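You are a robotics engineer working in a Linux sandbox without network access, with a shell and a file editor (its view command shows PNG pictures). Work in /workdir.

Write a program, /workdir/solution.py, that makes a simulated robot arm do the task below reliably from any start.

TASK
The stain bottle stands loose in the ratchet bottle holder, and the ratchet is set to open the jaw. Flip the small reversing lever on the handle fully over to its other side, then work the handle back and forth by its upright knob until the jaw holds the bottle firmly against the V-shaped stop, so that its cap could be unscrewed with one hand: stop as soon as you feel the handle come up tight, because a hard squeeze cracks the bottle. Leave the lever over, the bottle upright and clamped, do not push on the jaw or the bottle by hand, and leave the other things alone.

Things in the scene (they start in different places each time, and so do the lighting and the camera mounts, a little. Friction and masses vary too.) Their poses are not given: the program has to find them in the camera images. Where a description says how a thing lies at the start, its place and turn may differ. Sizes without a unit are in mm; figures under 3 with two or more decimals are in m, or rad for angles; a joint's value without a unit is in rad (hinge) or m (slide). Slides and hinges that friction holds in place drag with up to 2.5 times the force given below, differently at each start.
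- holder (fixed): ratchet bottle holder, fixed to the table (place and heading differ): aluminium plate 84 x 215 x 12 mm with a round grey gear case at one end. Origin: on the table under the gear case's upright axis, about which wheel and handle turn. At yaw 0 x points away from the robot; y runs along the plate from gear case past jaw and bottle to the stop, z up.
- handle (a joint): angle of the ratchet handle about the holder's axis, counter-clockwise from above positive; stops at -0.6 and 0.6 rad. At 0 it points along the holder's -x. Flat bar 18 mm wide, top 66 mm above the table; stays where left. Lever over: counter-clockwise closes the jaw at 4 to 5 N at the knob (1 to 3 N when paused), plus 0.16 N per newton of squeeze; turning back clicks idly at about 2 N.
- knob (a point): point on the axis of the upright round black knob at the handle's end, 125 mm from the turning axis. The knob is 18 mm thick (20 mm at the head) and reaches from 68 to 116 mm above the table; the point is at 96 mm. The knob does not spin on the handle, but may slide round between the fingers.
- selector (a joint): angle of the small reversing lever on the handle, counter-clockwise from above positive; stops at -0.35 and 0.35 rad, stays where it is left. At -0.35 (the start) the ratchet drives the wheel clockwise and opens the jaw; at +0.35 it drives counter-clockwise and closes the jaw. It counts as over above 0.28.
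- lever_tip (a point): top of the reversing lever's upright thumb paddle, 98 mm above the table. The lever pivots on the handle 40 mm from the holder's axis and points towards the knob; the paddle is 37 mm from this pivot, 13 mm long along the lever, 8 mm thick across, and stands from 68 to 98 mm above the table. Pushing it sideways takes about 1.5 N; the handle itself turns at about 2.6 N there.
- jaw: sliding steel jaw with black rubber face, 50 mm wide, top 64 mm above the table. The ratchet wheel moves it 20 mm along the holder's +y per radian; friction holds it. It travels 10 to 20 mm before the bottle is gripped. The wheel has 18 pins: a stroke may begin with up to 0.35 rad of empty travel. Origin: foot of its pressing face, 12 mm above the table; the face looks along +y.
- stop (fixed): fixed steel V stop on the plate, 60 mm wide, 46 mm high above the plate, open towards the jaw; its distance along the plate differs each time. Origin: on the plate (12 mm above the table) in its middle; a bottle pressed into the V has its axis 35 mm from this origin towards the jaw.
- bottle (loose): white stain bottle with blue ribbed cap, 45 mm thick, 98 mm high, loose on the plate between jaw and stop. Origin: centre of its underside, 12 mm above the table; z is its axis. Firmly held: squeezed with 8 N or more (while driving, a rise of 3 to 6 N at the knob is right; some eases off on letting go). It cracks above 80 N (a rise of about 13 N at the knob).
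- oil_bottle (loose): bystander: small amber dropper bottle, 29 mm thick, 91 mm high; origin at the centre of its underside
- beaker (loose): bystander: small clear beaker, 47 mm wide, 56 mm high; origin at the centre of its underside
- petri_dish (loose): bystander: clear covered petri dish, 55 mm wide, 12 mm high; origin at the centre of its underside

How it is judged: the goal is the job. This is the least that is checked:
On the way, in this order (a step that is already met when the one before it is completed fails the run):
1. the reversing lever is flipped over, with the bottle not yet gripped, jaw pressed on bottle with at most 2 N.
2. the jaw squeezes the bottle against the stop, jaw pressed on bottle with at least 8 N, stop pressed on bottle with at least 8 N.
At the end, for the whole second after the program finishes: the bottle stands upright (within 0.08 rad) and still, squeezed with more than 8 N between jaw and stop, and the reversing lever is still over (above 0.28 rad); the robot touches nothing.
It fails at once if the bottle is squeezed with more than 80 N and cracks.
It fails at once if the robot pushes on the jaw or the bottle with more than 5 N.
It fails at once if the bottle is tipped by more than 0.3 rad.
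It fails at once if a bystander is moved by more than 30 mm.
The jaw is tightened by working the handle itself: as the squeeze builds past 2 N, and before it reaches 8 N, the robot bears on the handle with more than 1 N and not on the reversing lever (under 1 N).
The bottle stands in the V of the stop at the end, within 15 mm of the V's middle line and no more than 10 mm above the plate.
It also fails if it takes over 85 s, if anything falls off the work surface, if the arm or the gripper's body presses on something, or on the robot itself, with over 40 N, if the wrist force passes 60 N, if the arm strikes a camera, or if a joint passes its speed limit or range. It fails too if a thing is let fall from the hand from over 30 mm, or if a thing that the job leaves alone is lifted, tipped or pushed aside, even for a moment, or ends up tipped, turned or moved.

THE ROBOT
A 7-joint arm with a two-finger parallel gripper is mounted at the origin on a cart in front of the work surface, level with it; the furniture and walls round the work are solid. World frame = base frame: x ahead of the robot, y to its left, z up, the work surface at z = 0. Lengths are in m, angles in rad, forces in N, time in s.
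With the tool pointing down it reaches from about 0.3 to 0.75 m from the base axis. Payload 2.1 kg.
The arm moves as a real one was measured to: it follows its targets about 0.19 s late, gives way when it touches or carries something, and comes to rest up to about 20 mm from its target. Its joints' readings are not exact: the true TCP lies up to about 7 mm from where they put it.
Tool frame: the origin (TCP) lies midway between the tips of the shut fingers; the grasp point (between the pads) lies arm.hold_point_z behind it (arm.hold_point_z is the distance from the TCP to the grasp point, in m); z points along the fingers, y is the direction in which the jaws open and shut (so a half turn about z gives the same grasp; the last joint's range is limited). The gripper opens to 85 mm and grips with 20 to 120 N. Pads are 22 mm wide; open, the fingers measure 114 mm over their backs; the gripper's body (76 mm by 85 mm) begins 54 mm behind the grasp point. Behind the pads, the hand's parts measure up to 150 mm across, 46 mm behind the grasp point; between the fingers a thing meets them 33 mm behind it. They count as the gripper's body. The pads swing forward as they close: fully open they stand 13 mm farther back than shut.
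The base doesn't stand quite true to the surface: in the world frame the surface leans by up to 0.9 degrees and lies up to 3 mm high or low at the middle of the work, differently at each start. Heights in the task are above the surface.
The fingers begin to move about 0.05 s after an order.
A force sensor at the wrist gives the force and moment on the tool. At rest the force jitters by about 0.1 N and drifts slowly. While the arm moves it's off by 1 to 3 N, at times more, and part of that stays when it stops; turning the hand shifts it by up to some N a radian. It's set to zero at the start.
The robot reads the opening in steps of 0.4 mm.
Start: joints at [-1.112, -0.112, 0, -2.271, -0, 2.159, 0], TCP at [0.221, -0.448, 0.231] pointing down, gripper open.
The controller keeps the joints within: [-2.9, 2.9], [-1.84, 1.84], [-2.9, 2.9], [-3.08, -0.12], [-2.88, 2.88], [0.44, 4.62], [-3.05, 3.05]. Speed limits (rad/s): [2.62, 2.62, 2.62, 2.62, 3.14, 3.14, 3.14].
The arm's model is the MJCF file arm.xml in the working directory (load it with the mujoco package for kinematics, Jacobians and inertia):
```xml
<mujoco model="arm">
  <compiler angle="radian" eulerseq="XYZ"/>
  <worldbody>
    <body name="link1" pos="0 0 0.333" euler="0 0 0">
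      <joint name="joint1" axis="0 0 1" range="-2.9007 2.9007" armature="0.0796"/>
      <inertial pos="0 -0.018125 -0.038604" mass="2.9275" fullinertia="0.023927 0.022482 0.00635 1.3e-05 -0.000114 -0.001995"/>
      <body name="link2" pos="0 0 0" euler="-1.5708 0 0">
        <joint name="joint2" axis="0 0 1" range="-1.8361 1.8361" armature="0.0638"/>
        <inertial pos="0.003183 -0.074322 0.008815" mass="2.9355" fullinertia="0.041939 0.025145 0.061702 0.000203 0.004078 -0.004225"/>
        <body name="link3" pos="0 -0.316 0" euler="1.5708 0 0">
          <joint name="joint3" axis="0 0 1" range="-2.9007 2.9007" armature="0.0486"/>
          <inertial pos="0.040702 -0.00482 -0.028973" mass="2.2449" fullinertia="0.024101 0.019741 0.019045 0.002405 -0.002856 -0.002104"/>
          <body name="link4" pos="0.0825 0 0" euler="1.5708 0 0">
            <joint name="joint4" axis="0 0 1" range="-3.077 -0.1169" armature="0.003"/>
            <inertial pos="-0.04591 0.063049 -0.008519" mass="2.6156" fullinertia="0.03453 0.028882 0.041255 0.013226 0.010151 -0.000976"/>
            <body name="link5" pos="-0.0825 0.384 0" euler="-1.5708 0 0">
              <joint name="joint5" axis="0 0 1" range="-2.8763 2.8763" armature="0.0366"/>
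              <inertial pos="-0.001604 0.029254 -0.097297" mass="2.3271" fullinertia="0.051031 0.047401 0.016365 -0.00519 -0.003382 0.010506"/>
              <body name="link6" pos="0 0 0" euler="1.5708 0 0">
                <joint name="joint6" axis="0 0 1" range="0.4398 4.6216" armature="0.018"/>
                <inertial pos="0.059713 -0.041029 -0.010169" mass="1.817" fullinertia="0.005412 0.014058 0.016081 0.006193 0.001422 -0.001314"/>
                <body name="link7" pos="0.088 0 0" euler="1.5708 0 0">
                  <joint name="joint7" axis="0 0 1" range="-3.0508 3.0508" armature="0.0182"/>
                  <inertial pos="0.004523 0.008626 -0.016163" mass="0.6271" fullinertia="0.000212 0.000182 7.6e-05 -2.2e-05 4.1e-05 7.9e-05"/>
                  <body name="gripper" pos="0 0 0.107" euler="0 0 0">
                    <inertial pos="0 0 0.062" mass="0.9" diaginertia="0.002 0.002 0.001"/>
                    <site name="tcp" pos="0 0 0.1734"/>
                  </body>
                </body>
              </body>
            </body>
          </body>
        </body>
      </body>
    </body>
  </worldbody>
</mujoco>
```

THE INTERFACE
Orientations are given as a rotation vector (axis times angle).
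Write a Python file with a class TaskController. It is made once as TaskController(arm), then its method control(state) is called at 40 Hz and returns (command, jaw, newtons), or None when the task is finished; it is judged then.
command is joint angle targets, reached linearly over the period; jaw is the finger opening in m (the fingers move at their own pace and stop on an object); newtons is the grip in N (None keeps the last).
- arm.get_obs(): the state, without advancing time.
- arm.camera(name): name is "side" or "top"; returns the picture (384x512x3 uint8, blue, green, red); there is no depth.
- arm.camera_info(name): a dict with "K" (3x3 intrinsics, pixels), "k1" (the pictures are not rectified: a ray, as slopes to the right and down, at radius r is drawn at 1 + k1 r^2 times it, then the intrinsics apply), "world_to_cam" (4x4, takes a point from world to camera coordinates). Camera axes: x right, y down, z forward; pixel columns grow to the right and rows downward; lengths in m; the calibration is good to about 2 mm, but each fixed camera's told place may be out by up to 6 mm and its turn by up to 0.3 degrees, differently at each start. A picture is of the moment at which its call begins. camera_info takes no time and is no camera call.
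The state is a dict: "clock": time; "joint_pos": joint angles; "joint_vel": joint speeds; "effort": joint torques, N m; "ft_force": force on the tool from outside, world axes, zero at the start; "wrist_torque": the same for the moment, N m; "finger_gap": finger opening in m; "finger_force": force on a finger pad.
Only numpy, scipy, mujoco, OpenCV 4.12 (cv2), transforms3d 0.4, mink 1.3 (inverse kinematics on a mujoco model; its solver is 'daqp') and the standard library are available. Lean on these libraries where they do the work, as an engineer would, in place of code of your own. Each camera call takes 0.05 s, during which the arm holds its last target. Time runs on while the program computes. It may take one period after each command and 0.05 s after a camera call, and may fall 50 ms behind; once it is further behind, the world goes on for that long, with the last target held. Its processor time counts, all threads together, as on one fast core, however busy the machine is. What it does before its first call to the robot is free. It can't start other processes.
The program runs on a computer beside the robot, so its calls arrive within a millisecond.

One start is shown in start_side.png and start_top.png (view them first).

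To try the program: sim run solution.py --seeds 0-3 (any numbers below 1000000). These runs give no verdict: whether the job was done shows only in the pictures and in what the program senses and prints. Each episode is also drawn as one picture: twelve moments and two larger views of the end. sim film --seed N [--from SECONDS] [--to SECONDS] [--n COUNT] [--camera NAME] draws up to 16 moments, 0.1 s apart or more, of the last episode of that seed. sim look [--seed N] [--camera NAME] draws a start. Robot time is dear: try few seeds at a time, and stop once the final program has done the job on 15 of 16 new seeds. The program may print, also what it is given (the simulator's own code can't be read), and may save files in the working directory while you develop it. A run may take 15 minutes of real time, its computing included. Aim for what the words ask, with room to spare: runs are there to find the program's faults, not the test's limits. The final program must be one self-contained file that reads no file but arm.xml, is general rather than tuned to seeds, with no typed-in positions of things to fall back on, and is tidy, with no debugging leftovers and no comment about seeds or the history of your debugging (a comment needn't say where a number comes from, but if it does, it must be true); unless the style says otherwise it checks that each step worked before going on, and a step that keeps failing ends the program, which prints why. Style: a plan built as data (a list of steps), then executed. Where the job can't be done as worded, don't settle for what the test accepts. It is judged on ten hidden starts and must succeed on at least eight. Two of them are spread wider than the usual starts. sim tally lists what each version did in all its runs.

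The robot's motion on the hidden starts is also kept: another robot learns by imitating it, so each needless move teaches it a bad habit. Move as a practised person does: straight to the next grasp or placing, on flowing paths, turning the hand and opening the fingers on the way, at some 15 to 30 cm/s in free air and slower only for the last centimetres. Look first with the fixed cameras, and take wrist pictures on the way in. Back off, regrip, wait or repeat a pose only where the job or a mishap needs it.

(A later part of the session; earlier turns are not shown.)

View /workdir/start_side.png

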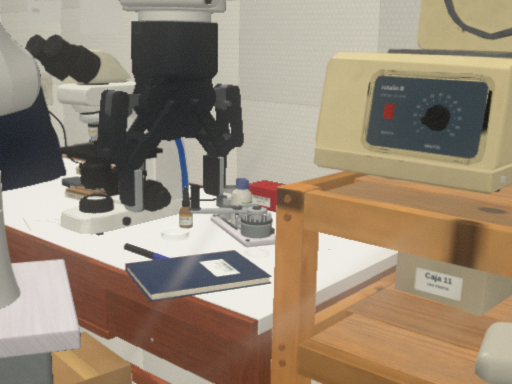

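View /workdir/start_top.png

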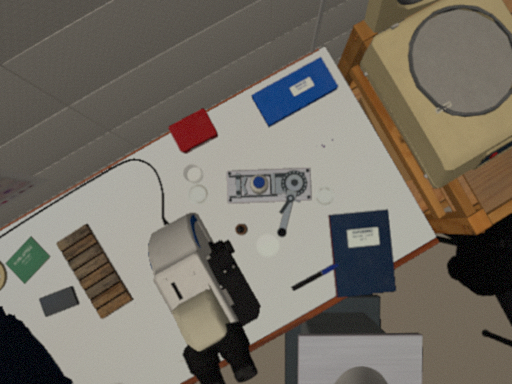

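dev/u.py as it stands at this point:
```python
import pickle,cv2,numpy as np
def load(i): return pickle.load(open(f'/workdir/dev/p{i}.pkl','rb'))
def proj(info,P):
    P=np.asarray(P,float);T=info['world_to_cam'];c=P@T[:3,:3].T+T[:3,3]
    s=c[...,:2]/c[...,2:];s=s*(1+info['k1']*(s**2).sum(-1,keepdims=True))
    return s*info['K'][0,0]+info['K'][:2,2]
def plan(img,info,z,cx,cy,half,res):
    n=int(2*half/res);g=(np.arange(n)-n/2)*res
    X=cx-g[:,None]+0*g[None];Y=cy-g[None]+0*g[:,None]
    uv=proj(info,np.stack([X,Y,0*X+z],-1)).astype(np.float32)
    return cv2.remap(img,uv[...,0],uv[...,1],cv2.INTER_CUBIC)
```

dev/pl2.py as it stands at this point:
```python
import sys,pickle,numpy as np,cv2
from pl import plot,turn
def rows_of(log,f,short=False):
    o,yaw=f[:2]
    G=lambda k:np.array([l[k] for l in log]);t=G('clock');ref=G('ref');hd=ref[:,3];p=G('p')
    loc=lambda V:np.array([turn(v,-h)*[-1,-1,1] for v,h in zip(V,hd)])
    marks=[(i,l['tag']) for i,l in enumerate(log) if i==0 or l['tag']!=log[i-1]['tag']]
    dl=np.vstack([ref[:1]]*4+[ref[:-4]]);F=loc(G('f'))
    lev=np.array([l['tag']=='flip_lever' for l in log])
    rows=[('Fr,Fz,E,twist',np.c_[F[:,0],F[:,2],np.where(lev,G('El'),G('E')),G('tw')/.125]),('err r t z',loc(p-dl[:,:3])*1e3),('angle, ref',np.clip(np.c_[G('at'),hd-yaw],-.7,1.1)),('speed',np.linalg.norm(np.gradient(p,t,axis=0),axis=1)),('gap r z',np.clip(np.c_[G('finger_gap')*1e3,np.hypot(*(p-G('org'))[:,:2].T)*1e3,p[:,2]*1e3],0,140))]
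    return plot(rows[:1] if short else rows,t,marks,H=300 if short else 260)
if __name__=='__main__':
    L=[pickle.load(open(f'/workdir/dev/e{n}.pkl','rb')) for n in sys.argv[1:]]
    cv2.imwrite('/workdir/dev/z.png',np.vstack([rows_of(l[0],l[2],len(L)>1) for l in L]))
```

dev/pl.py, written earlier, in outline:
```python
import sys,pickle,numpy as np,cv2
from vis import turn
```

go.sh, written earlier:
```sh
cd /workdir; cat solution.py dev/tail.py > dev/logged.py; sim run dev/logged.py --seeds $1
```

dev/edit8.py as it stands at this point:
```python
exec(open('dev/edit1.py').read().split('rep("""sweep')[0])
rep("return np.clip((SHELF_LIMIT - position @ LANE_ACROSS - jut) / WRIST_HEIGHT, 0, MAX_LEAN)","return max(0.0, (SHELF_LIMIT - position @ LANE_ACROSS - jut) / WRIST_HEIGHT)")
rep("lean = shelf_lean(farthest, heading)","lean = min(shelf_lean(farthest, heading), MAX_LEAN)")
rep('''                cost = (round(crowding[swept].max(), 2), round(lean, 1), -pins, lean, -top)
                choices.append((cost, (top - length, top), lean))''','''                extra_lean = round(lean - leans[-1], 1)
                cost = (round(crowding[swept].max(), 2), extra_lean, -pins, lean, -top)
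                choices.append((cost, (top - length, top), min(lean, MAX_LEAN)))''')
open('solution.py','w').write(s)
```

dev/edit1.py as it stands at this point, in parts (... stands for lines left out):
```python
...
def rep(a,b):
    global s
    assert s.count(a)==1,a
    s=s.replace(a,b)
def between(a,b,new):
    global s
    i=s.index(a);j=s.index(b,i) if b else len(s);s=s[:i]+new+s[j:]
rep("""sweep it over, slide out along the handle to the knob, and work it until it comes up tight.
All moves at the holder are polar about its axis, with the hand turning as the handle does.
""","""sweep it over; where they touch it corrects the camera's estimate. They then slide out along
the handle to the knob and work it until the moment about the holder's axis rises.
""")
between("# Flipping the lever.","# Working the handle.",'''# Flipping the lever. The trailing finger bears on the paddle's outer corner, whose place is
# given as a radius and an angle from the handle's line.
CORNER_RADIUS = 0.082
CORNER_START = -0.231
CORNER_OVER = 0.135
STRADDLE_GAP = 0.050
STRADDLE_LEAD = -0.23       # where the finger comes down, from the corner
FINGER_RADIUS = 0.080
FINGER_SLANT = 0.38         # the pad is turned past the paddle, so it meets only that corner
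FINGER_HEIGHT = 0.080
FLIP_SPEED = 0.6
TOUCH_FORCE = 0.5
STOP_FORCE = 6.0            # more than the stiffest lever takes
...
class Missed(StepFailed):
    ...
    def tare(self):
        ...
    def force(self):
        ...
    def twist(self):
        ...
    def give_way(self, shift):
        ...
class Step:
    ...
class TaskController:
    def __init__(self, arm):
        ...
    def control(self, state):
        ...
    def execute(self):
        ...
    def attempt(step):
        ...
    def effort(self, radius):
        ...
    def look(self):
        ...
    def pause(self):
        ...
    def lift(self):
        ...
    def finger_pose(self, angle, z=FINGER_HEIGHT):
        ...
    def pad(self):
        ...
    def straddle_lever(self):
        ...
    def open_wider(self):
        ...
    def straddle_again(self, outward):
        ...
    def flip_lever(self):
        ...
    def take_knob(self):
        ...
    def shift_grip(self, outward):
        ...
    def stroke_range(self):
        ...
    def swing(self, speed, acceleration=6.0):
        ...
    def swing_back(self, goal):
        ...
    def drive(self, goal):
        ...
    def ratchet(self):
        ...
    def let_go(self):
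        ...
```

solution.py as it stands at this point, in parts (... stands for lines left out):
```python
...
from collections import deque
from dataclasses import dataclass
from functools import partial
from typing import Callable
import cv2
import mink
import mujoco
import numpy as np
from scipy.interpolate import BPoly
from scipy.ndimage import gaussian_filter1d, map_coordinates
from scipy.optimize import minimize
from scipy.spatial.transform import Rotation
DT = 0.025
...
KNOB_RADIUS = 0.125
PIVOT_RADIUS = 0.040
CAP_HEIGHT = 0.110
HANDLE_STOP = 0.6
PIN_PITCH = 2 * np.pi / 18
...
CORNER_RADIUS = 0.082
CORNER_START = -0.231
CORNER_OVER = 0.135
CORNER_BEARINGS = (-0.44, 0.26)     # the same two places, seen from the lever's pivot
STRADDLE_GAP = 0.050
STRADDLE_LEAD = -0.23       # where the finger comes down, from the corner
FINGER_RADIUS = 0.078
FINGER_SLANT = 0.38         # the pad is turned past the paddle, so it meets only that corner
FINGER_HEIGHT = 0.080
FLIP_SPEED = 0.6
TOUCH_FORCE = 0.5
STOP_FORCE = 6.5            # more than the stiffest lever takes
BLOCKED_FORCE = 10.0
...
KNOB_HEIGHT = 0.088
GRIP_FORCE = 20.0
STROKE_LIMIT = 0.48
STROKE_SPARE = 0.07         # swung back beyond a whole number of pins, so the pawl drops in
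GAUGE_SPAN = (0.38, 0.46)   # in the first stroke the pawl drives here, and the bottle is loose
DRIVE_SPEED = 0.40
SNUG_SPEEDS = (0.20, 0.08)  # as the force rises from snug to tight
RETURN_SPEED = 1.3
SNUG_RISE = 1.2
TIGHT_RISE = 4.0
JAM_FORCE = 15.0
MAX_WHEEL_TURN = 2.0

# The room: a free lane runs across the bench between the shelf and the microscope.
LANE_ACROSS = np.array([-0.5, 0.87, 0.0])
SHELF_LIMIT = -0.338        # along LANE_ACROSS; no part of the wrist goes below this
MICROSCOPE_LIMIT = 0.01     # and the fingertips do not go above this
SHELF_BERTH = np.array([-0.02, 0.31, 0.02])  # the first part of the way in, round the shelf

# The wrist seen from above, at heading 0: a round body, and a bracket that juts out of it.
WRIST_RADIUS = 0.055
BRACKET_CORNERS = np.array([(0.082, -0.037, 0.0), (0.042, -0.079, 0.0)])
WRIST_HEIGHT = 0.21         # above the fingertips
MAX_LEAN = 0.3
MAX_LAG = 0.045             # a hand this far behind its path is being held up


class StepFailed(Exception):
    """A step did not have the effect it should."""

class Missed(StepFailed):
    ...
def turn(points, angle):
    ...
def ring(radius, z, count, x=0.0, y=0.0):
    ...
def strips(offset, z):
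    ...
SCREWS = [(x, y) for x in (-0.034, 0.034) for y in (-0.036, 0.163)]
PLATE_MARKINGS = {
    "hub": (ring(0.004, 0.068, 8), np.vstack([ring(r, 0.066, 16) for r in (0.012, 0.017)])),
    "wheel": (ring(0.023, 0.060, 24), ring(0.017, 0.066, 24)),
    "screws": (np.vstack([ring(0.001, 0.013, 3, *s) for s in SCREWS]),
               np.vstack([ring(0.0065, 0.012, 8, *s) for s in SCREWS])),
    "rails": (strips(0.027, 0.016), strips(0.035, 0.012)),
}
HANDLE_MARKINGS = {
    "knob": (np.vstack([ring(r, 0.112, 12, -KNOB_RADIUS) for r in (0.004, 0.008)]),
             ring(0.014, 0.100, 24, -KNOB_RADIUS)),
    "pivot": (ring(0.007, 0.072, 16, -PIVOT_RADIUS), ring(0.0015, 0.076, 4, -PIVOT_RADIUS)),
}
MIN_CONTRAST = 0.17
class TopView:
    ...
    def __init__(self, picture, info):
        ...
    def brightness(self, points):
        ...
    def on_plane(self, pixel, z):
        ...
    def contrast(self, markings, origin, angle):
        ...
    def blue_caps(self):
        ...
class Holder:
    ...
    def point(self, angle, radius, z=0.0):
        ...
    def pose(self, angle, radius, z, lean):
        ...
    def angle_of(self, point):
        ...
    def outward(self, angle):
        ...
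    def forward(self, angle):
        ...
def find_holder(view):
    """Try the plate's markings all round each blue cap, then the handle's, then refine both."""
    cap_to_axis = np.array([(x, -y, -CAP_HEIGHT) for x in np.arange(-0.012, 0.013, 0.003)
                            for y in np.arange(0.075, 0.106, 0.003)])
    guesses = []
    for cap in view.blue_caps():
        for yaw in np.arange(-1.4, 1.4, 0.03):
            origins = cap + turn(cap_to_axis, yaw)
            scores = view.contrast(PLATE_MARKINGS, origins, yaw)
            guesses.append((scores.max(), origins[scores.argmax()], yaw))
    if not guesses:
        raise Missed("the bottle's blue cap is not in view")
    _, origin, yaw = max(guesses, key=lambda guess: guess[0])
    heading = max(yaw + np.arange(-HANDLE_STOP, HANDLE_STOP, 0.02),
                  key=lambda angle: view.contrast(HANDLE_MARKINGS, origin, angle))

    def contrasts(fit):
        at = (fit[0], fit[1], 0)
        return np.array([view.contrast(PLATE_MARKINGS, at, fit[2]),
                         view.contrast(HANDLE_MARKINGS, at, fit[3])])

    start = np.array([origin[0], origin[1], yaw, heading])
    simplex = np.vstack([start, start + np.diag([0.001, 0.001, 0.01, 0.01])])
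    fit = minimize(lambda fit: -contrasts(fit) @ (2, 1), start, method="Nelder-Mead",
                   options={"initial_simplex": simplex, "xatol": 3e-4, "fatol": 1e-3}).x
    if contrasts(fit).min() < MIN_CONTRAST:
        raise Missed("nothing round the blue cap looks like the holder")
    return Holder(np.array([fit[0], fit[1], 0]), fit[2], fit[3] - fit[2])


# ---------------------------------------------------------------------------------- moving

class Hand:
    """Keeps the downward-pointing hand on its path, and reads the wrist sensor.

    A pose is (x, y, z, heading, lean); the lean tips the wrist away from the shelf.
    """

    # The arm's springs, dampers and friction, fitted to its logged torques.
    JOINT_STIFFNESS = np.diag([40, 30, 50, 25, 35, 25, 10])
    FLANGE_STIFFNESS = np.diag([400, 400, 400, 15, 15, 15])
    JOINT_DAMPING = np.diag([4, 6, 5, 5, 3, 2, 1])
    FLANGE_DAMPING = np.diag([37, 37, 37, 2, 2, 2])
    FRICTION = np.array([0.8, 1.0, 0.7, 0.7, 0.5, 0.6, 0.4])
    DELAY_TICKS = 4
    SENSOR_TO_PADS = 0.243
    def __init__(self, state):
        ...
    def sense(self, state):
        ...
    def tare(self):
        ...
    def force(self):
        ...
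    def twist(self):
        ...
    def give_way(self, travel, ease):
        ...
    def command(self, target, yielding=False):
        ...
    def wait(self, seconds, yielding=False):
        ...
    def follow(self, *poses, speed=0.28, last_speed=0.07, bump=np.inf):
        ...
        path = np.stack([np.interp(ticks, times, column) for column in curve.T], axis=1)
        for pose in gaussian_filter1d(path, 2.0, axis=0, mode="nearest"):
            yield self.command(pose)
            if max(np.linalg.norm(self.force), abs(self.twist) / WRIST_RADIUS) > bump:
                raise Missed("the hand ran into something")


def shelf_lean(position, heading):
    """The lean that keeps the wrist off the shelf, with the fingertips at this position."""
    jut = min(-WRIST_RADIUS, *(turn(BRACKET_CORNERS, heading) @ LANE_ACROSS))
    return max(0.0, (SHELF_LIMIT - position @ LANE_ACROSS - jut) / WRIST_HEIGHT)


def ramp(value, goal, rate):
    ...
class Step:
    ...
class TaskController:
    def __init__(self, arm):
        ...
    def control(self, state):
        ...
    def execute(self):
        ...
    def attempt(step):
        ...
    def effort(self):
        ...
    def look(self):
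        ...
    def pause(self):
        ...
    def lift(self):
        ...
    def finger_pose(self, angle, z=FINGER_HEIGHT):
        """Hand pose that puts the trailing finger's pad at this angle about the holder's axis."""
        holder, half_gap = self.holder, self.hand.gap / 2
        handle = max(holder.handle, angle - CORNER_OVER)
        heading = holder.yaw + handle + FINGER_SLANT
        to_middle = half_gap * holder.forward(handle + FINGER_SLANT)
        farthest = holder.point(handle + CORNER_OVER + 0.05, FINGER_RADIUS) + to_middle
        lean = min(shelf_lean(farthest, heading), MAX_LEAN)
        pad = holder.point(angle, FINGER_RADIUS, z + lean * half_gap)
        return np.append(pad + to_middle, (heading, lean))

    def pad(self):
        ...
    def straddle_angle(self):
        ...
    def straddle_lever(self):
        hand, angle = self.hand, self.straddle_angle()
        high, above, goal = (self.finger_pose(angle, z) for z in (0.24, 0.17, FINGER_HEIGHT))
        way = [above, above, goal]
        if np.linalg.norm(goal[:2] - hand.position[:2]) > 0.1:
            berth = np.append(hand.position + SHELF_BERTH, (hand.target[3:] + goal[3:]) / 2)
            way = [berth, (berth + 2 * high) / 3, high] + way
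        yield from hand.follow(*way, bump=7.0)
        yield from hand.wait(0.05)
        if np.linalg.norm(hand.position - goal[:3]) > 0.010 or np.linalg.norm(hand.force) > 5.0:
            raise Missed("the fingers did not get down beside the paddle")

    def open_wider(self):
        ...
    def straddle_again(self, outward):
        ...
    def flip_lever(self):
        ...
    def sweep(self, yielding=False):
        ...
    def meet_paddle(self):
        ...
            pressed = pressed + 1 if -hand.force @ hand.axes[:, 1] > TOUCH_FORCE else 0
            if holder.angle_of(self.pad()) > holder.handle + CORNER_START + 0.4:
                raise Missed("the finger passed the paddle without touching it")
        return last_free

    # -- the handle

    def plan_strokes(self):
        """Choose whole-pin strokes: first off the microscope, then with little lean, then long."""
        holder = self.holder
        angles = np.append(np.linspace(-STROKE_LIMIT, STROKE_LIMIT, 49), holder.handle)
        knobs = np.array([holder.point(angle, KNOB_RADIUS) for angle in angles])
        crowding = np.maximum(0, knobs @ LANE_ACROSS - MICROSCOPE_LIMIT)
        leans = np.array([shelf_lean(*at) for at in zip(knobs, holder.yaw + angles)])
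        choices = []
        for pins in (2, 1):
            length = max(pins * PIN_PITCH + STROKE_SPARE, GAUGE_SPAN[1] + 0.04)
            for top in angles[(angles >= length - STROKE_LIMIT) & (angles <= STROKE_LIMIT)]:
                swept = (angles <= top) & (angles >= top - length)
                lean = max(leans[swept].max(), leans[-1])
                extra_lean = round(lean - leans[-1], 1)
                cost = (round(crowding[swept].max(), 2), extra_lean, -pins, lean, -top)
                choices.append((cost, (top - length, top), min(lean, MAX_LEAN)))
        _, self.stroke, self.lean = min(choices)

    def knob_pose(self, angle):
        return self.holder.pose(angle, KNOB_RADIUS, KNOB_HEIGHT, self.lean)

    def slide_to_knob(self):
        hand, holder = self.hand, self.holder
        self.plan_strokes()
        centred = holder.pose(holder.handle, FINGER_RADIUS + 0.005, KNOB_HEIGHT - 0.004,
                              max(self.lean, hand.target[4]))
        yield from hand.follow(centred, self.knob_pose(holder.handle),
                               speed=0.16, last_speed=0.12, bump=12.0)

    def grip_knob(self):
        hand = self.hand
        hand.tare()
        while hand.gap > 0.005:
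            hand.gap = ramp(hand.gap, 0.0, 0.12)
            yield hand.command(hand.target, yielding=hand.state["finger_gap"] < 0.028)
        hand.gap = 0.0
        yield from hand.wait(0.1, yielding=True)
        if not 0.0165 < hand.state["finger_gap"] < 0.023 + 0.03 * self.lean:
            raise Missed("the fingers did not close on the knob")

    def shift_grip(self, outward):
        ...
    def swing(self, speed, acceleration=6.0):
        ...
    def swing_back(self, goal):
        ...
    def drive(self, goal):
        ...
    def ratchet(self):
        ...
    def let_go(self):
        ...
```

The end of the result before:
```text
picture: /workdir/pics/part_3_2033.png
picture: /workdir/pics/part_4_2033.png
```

```bash
cd /workdir; cat > dev/elb.py <<'E'
import sys;sys.path[:0]=['dev','.']
import numpy as np,solution as S,mujoco
from u import load
np.set_printoptions(precision=3,suppress=True,linewidth=200)
st=load(0)['st'];n=S.LANE_ACROSS;a=np.array([.87,.5,0])
sph=[((0,.07,0),.055),((0,.085,-.07),.035),((0,.07,-.14),.035),((0,.02,-.22),.055),((0,0,-.3),.055)]
for name,p,hd in[('2033',(.36,.228),-.12),('2033 stroke',(.363,.25),-.3),('run0',(.407,.241),-.46),('22',(.41,.185),-.08),('21',(.46,.15),-.3),('far',(.38,.28),-.6)]:
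  for e in(0,.3,.5,.7):
    h=S.Hand(st);q=st['joint_pos'].copy();q[2]=e;h.posture.set_target(q);p0=h.target.copy();g=np.array([*p,.088,hd,0])
    for u in list(np.linspace(0,1,40))+[1]*30:h.command(p0+(g-p0)*u)
    T=h.planned.get_transform_frame_to_world('link5','body');P=np.array([T.apply(np.array(c,float)) for c,r in sph]);r=np.array([r for c,r in sph])
    print(name,e,'q',h.planned.q.round(2),'s',P@n+r,'along',(P@a).round(2),'z',(P[:,2]-r).round(2))
E
python dev/elb.py
```

View /workdir/pics/part_3_2033.png

```text
2033 0 q [ 0.56 -0.05  0.   -2.64 -0.    2.59  0.68] s [0.14  0.133 0.117 0.085 0.063] along [0.34 0.3  0.26 0.22 0.18] z [0.31 0.39 0.45 0.5  0.57]
2033 0.3 q [ 0.27 -0.05  0.3  -2.64  0.03  2.59  0.66] s [0.142 0.136 0.12  0.089 0.068] along [0.34 0.3  0.26 0.22 0.18] z [0.31 0.39 0.45 0.5  0.57]
2033 0.5 q [ 0.07 -0.06  0.5  -2.64  0.05  2.59  0.65] s [0.143 0.138 0.123 0.092 0.072] along [0.34 0.3  0.26 0.22 0.18] z [0.31 0.39 0.45 0.5  0.57]
2033 0.7 q [-0.12 -0.06  0.7  -2.64  0.08  2.59  0.63] s [0.145 0.14  0.126 0.096 0.077] along [0.34 0.3  0.27 0.22 0.18] z [0.31 0.39 0.45 0.5  0.57]
2033 stroke 0 q [ 0.6  -0.01 -0.   -2.59 -0.    2.58  0.9 ] s [0.154 0.146 0.128 0.094 0.071] along [0.35 0.31 0.27 0.23 0.19] z [0.31 0.39 0.45 0.5  0.57]
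2033 stroke 0.3 q [ 0.3  -0.01  0.3  -2.59  0.01  2.58  0.9 ] s [0.154 0.146 0.129 0.095 0.072] along [0.35 0.31 0.27 0.23 0.19] z [0.31 0.39 0.45 0.5  0.57]
2033 stroke 0.5 q [ 0.1  -0.01  0.5  -2.59  0.01  2.58  0.89] s [0.155 0.147 0.129 0.096 0.073] along [0.35 0.31 0.27 0.23 0.19] z [0.31 0.39 0.45 0.5  0.57]
2033 stroke 0.7 q [-0.09 -0.01  0.7  -2.59  0.02  2.58  0.89] s [0.155 0.148 0.13  0.097 0.074] along [0.35 0.31 0.27 0.23 0.19] z [0.31 0.39 0.45 0.5  0.57]
run0 0 q [ 0.53  0.07  0.   -2.49 -0.    2.56  0.99] s [0.13  0.125 0.109 0.079 0.058] along [0.39 0.35 0.31 0.26 0.22] z [0.31 0.39 0.45 0.5  0.56]
run0 0.3 q [ 0.23  0.07  0.3  -2.49 -0.04  2.55  1.02] s [0.128 0.121 0.105 0.073 0.051] along [0.38 0.34 0.31 0.26 0.22] z [0.31 0.39 0.45 0.5  0.56]
run0 0.5 q [ 0.03  0.08  0.5  -2.49 -0.07  2.55  1.04] s [0.126 0.118 0.101 0.068 0.045] along [0.38 0.34 0.3  0.26 0.22] z [0.31 0.39 0.45 0.5  0.56]
run0 0.7 q [-0.18  0.09  0.7  -2.49 -0.1   2.55  1.07] s [0.123 0.115 0.097 0.063 0.039] along [0.38 0.34 0.3  0.26 0.22] z [0.31 0.39 0.45 0.5  0.56]
22 0 q [ 0.42  0.01  0.   -2.56 -0.    2.57  0.5 ] s [0.089 0.088 0.077 0.051 0.035] along [0.37 0.33 0.29 0.25 0.2 ] z [0.31 0.39 0.45 0.5  0.57]
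22 0.3 q [ 0.12  0.01  0.3  -2.56 -0.01  2.57  0.51] s [0.089 0.088 0.076 0.05  0.034] along [0.37 0.33 0.29 0.25 0.2 ] z [0.31 0.39 0.45 0.5  0.57]
22 0.5 q [-0.08  0.01  0.5  -2.56 -0.01  2.57  0.51] s [0.089 0.087 0.076 0.049 0.033] along [0.37 0.33 0.29 0.24 0.2 ] z [0.31 0.39 0.45 0.5  0.57]
22 0.7 q [-0.28  0.01  0.7  -2.56 -0.02  2.57  0.52] s [0.088 0.087 0.075 0.049 0.032] along [0.37 0.33 0.29 0.24 0.2 ] z [0.31 0.39 0.45 0.5  0.57]
21 0 q [ 0.32  0.09  0.   -2.45 -0.    2.55  0.62] s [0.042 0.045 0.039 0.019 0.008] along [0.4  0.37 0.33 0.27 0.22] z [0.31 0.39 0.45 0.5  0.56]
21 0.3 q [ 0.01  0.1   0.3  -2.45 -0.05  2.54  0.65] s [ 0.04   0.041  0.033  0.011 -0.001] along [0.4  0.36 0.32 0.27 0.22] z [0.31 0.39 0.45 0.5  0.56]
21 0.5 q [-0.19  0.11  0.5  -2.45 -0.09  2.54  0.68] s [ 0.037  0.038  0.028  0.005 -0.008] along [0.4  0.36 0.32 0.27 0.22] z [0.31 0.39 0.45 0.5  0.56]
21 0.7 q [-0.4   0.12  0.7  -2.45 -0.14  2.54  0.72] s [ 0.035  0.034  0.023 -0.002 -0.017] along [0.39 0.36 0.32 0.27 0.22] z [0.31 0.39 0.45 0.49 0.56]
far 0 q [ 0.64  0.07 -0.   -2.49 -0.    2.56  1.24] s [0.168 0.159 0.14  0.105 0.08 ] along [0.37 0.33 0.3  0.26 0.22] z [0.31 0.39 0.45 0.5  0.56]
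far 0.3 q [ 0.33  0.07  0.3  -2.49 -0.04  2.56  1.26] s [0.166 0.155 0.135 0.099 0.073] along [0.37 0.33 0.3  0.26 0.22] z [0.31 0.39 0.45 0.5  0.56]
far 0.5 q [ 0.13  0.08  0.5  -2.49 -0.07  2.56  1.28] s [0.164 0.153 0.131 0.095 0.068] along [0.37 0.33 0.3  0.26 0.22] z [0.31 0.39 0.45 0.5  0.56]
far 0.7 q [-0.07  0.09  0.7  -2.49 -0.1   2.55  1.31] s [0.161 0.149 0.127 0.089 0.061] along [0.37 0.33 0.29 0.26 0.22] z [0.31 0.39 0.45 0.5  0.56]
```

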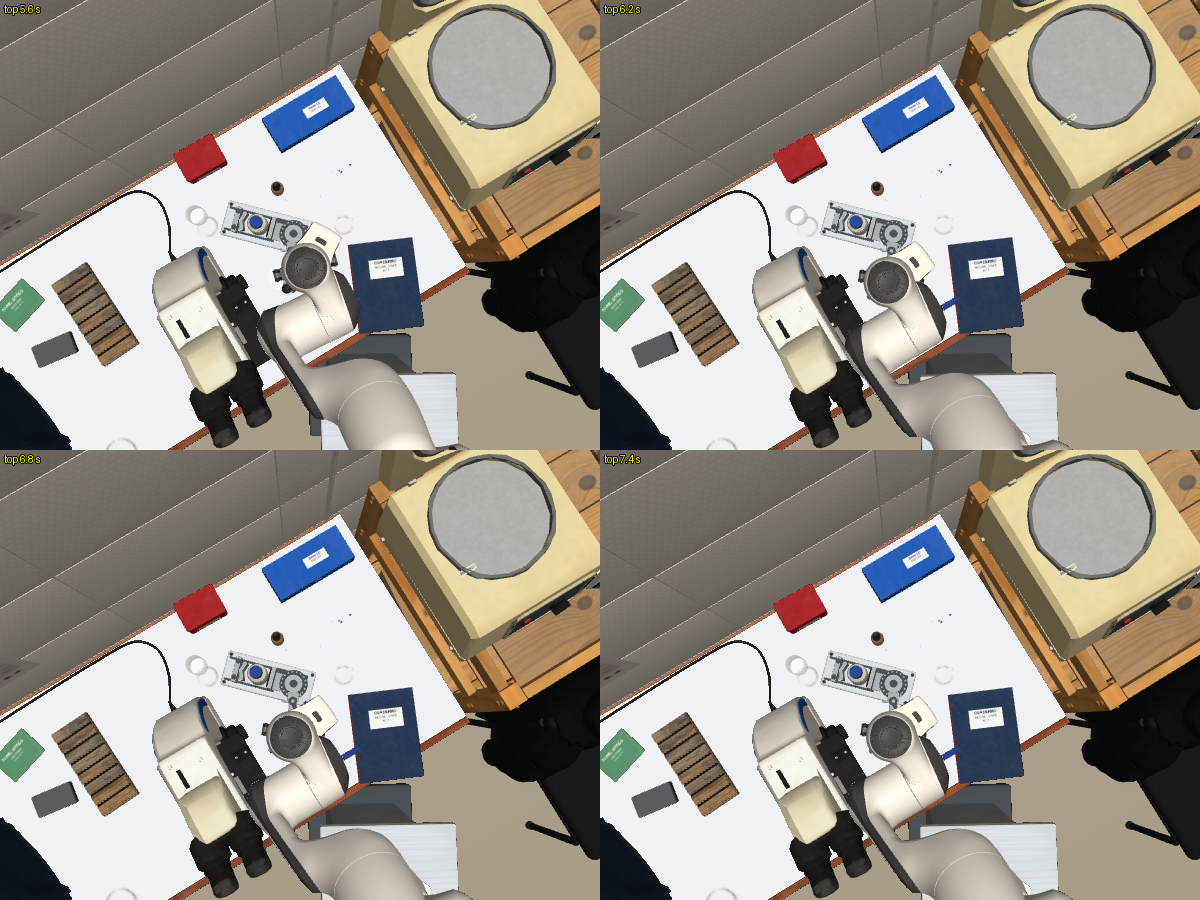

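```bash
cd /workdir; cat > dev/edit9.py <<'E'
exec(open('dev/edit1.py').read().split('rep("""sweep')[0])
between("MICROSCOPE_LIMIT = 0.01","SHELF_BERTH",'''MICROSCOPE_LIMIT = -0.02    # and the wrist's middle stays below this, to keep the forearm clear
''')
rep("WRIST_HEIGHT = 0.21         # above the fingertips\n","BRACKET_HEIGHT = 0.21       # above the fingertips\nFOREARM_HEIGHT = 0.29\n")
between("def shelf_lean","def ramp",'''def clearing_lean(position, heading):
    """The lean that keeps the arm off the shelf (positive) or the microscope (negative)."""
    across = position @ LANE_ACROSS
    jut = min(-WRIST_RADIUS, *(turn(BRACKET_CORNERS, heading) @ LANE_ACROSS))
    return (max(0.0, SHELF_LIMIT - across - jut) / BRACKET_HEIGHT
            + min(0.0, MICROSCOPE_LIMIT - across) / FOREARM_HEIGHT)


''')
rep("the lean tips the wrist away from the shelf.","the lean tips the wrist across the lane.")
rep('''        lean = min(shelf_lean(farthest, heading), MAX_LEAN)
        pad = holder.point(angle, FINGER_RADIUS, z + lean * half_gap)
''','''        first = holder.point(self.straddle_angle(), FINGER_RADIUS) + to_middle
        lean = max(clearing_lean(first, heading), clearing_lean(last, heading), key=abs)
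        lean = np.clip(lean, -MAX_LEAN, MAX_LEAN)
        pad = holder.point(angle, FINGER_RADIUS, z + lean * half_gap)
''')
rep("farthest = holder.point","last = holder.point")
between("    def plan_strokes","    def knob_pose",'''    def plan_strokes(self):
        """Choose strokes of whole pins that need little lean, and the longest of those."""
        holder = self.holder
        angles = np.append(np.linspace(-STROKE_LIMIT, STROKE_LIMIT, 49), holder.handle)
        leans = np.array([clearing_lean(holder.point(angle, KNOB_RADIUS), holder.yaw + angle)
                          for angle in angles])
        choices = []
        for pins in (2, 1):
            length = max(pins * PIN_PITCH + STROKE_SPARE, GAUGE_SPAN[1] + 0.04)
            for top in angles[(angles >= length - STROKE_LIMIT) & (angles <= STROKE_LIMIT)]:
                swept = (angles <= top) & (angles >= top - length)
                lean = max(*leans[swept], leans[-1], key=abs)
                cost = (round(abs(lean) - abs(leans[-1]), 1), -pins, abs(lean), -top)
                choices.append((cost, (top - length, top), np.clip(lean, -MAX_LEAN, MAX_LEAN)))
        _, self.stroke, self.lean = min(choices)

''')
rep("max(self.lean, hand.target[4]))","max(self.lean, hand.target[4], key=abs))")
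rep("0.03 * self.lean","0.03 * abs(self.lean)")
open('solution.py','w').write(s)
E
python dev/edit9.py; awk 'length>100{print FILENAME":"NR}' solution.py; python - <<'E'
import sys;sys.path[:0]=['dev','.']
import numpy as np,solution as S
from u import load
v=S.TopView(*load(0)['top'])
for px in((468,500),(522,615),(500,655)):p=v.on_plane(np.array(px)/2,.16);print(p,p@S.LANE_ACROSS)
for o,yaw,h in[((.668,.031),.27,.25),((.482,.211),-.27,.15),((.538,.229),0,-.13),((.52,.19),-.16,-.1),((.577,.185),-.285,-.22),((.55,.17),0,0),((.66,.02),.6,.6)]:
    c=S.TaskController(None);c.holder=S.Holder(np.array([*o,0]),yaw,h);c.plan_strokes();print(o,yaw,h,np.round(c.stroke,2),round(c.lean,2),(c.holder.point(c.stroke[0],.125)@S.LANE_ACROSS).round(3))
E
sh dev/go.sh 2033; sh dev/go.sh 2047
```

```text
[0.37463135 0.31602441 0.16      ] 0.08762555939201215
[0.24793424 0.25567956 0.16      ] 0.09847409582183458
[0.20358975 0.27985726 0.16      ] 0.14168093992195627
(0.668, 0.031) 0.27 0.25 [-0.47  0.3 ] 0.25 -0.224
(0.482, 0.211) -0.27 0.15 [-0.29  0.48] -0.25 0.053
(0.538, 0.229) 0 -0.13 [-0.29  0.48] -0.14 0.021
(0.52, 0.19) -0.16 -0.1 [-0.02  0.48] -0.05 -0.014
(0.577, 0.185) -0.285 -0.22 [-0.29  0.48] -0.01 -0.016
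(0.55, 0.17) 0 0 [-0.29  0.48] 0.0 -0.036
(0.66, 0.02) 0.6 0.6 [-0.29  0.48] 0.3 -0.286
seed 2033: ran (14.86 s, 0.21 s of it while the program computed)
  peaks (forces smoothed over 0.04 s; joint_speed as a share of its limit): {'wrist_N': 9.24, 'joint_speed': 0.52}
  printed:
    tight: 7.4 N at the knob, up from 2.0 N
    done: the lever is over and the handle came up tight
    log 478_208 holder [0.479 0.209 0.   ] [-0.27  0.09] shift out/fwd [-5.3 -7. ]
     lever median 2.9 max 4.7; handle moved 0.068; knob first touch at gap 33.1 E 2.8; lean -0.26; drag 2.0 peak rise 6.6; angles -0.31..0.49 end 0.01; |Fz|max 6.7; gap 18.8; strokes 2
seed 2033 drawn, picture: /workdir/pics/film_46_2033.png
1 run
seed 2047: ran (14.85 s, 0.25 s of it while the program computed)
  peaks (forces smoothed over 0.04 s; joint_speed as a share of its limit): {'wrist_N': 7.9, 'joint_speed': 0.53}
  printed:
    tight: 9.6 N at the knob, up from 4.2 N
    done: the lever is over and the handle came up tight
    log 516_207 holder [0.516 0.207 0.   ] [-0.06 -0.3 ] shift out/fwd [-9.3 -1. ]
     lever median 2.5 max 6.5; handle moved 0.056; knob first touch at gap 30.1 E 3.0; lean -0.11; drag 4.2 peak rise 6.0; angles -0.29..0.49 end 0.12; |Fz|max 5.3; gap 18.0; strokes 2
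seed 2047 drawn, picture: /workdir/pics/film_47_2047.png
1 run
```

```bash
cd /workdir/dev; python pl2.py 478_208 516_207 628_13; cd ..; sim film --seed 2033 --from 7.4 --to 8.6 --n 4 --camera side
```

View /workdir/dev/z.png

View /workdir/pics/film_46_2033.png

```text
picture: /workdir/pics/part_5_2033.png
```

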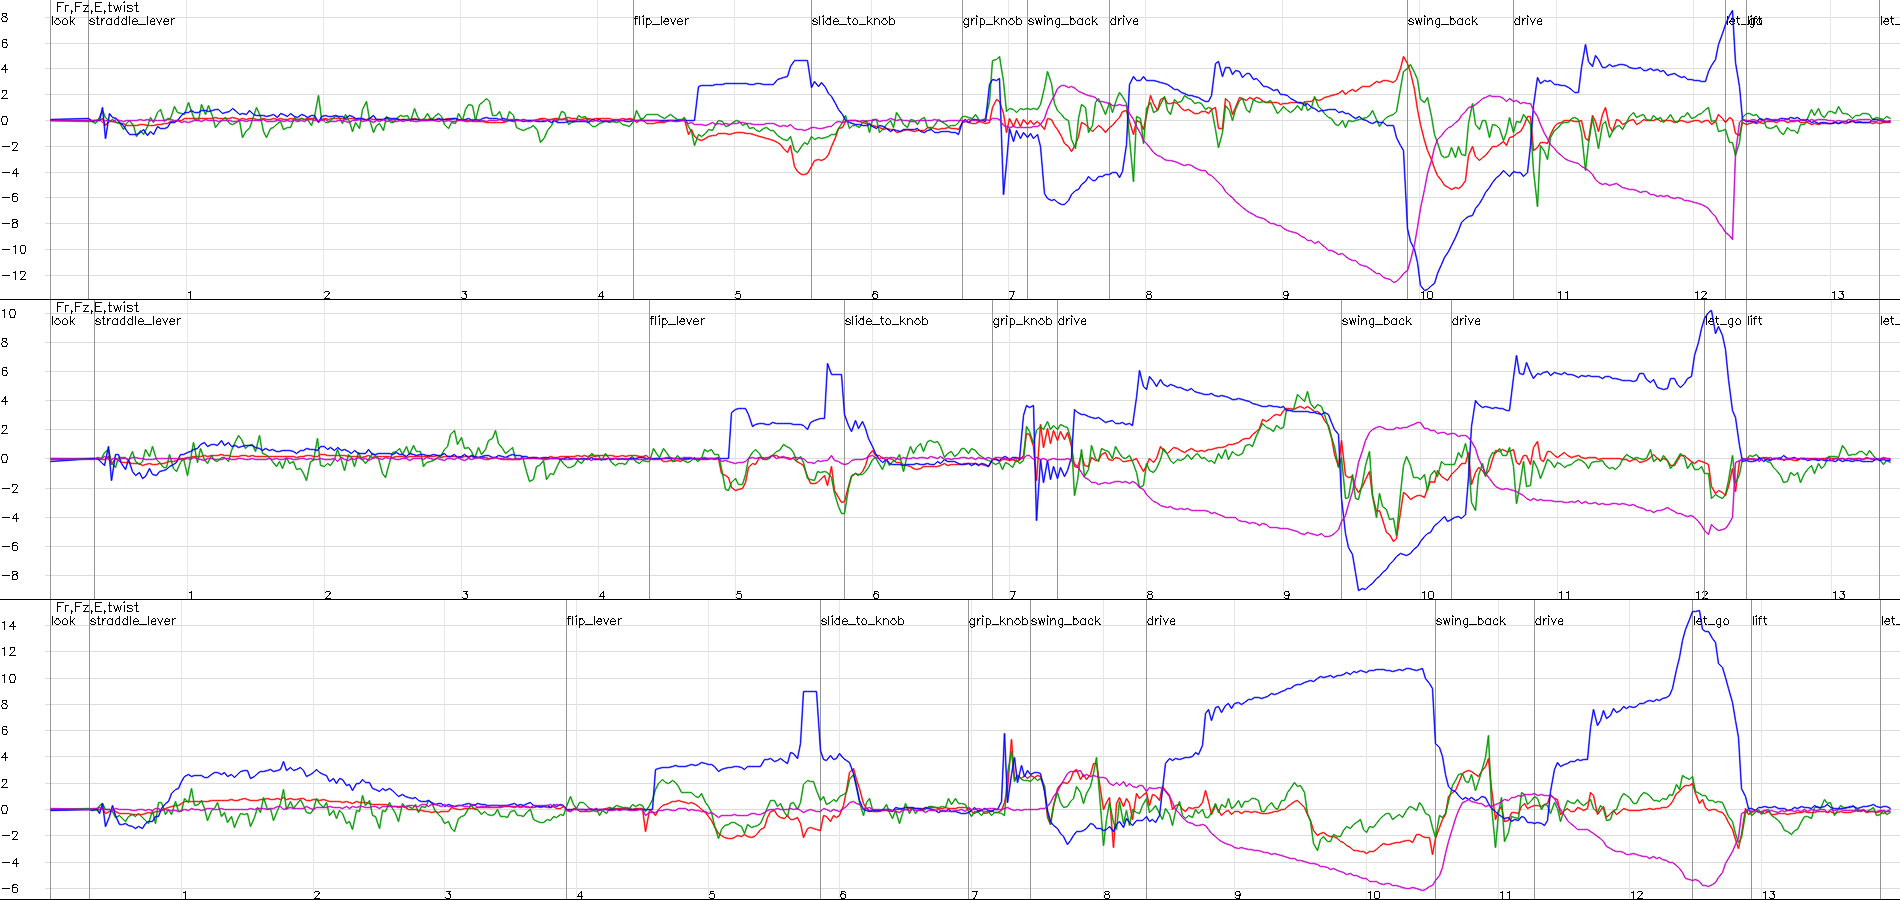

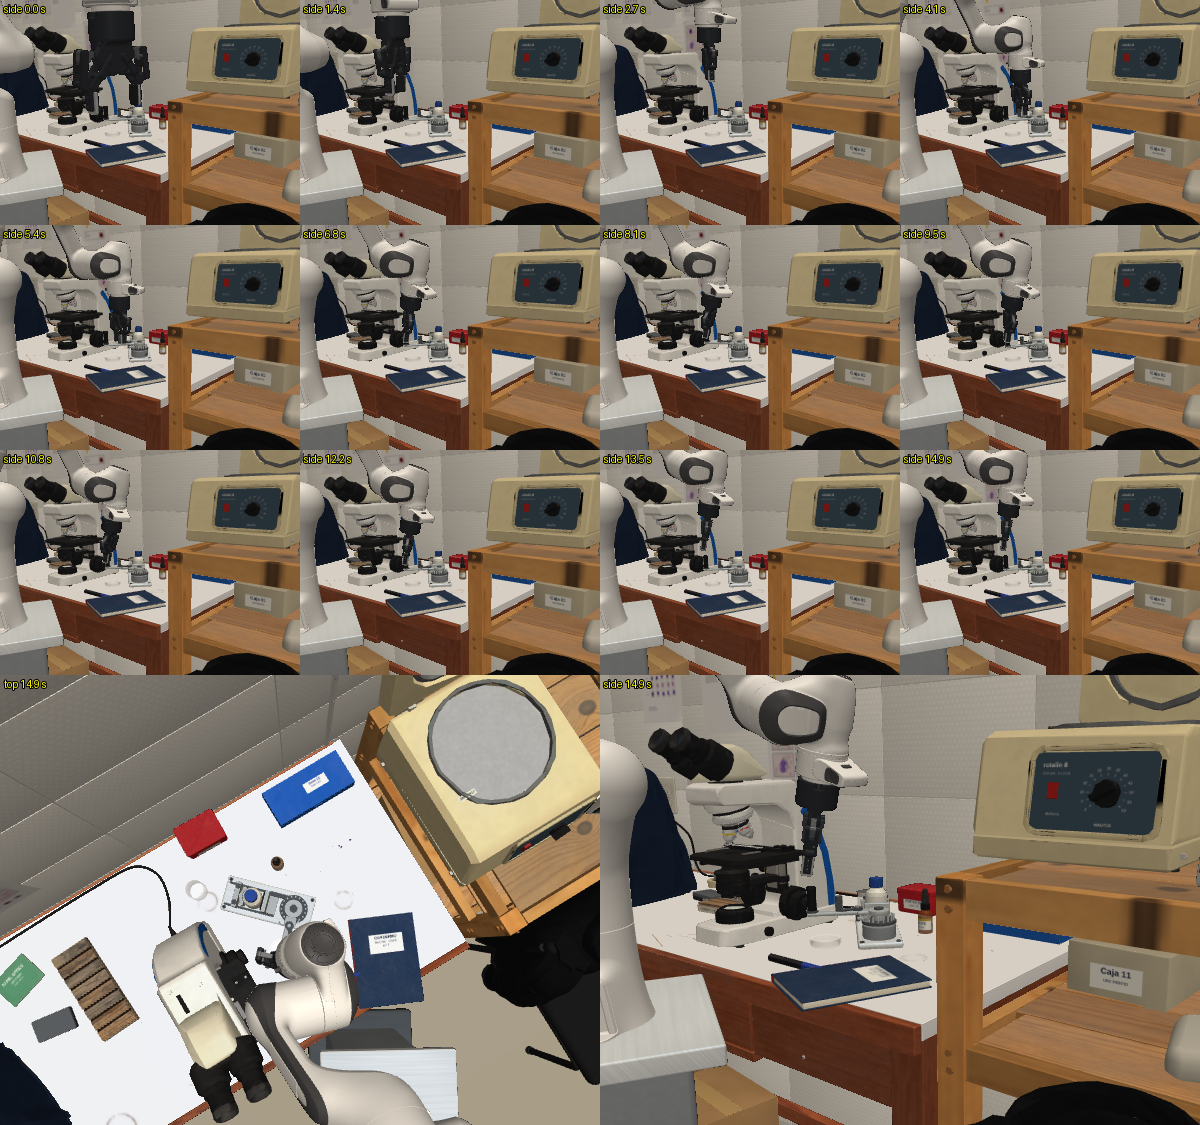

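```bash
cd /workdir/dev; cat > ex.py <<'E'
import sys,pickle,numpy as np,mujoco,cv2
from pl import plot
m=mujoco.MjModel.from_xml_path('../arm.xml');d=mujoco.MjData(m);out=[]
for n in sys.argv[1:]:
    log,_,f=pickle.load(open(f'e{n}.pkl','rb'));i0=next(i for i,l in enumerate(log) if l['tag'] in('grip_knob',) or l['tag']=='take_knob' and l['finger_gap']<.048);R=[]
    F0=np.mean([l['ft_force'] for l in log[i0-5:i0+1]],0);T0=np.mean([l['wrist_torque'] for l in log[i0-5:i0+1]],0)
    for l in log[i0:]:
        d.qpos[:]=l['joint_pos'];mujoco.mj_kinematics(m,d);z=d.site_xmat[0].reshape(3,3)[:,2];ps=l['p']-.26*z
        R.append([l['E'],-(np.cross(ps-l['org'],l['ft_force']-F0)[2]+(l['wrist_torque']-T0)[2])/.125])
    out.append(plot([(n,R)],np.array([l['clock'] for l in log[i0:]]),[],W=950,H=300))
cv2.imwrite('z.png',np.vstack([np.hstack(out[i:i+2]) for i in range(0,len(out),2)]))
E
python ex.py 478_208 516_207 628_13 663_28 556_57 590_204 606_24 536_176
```

View /workdir/dev/z.png

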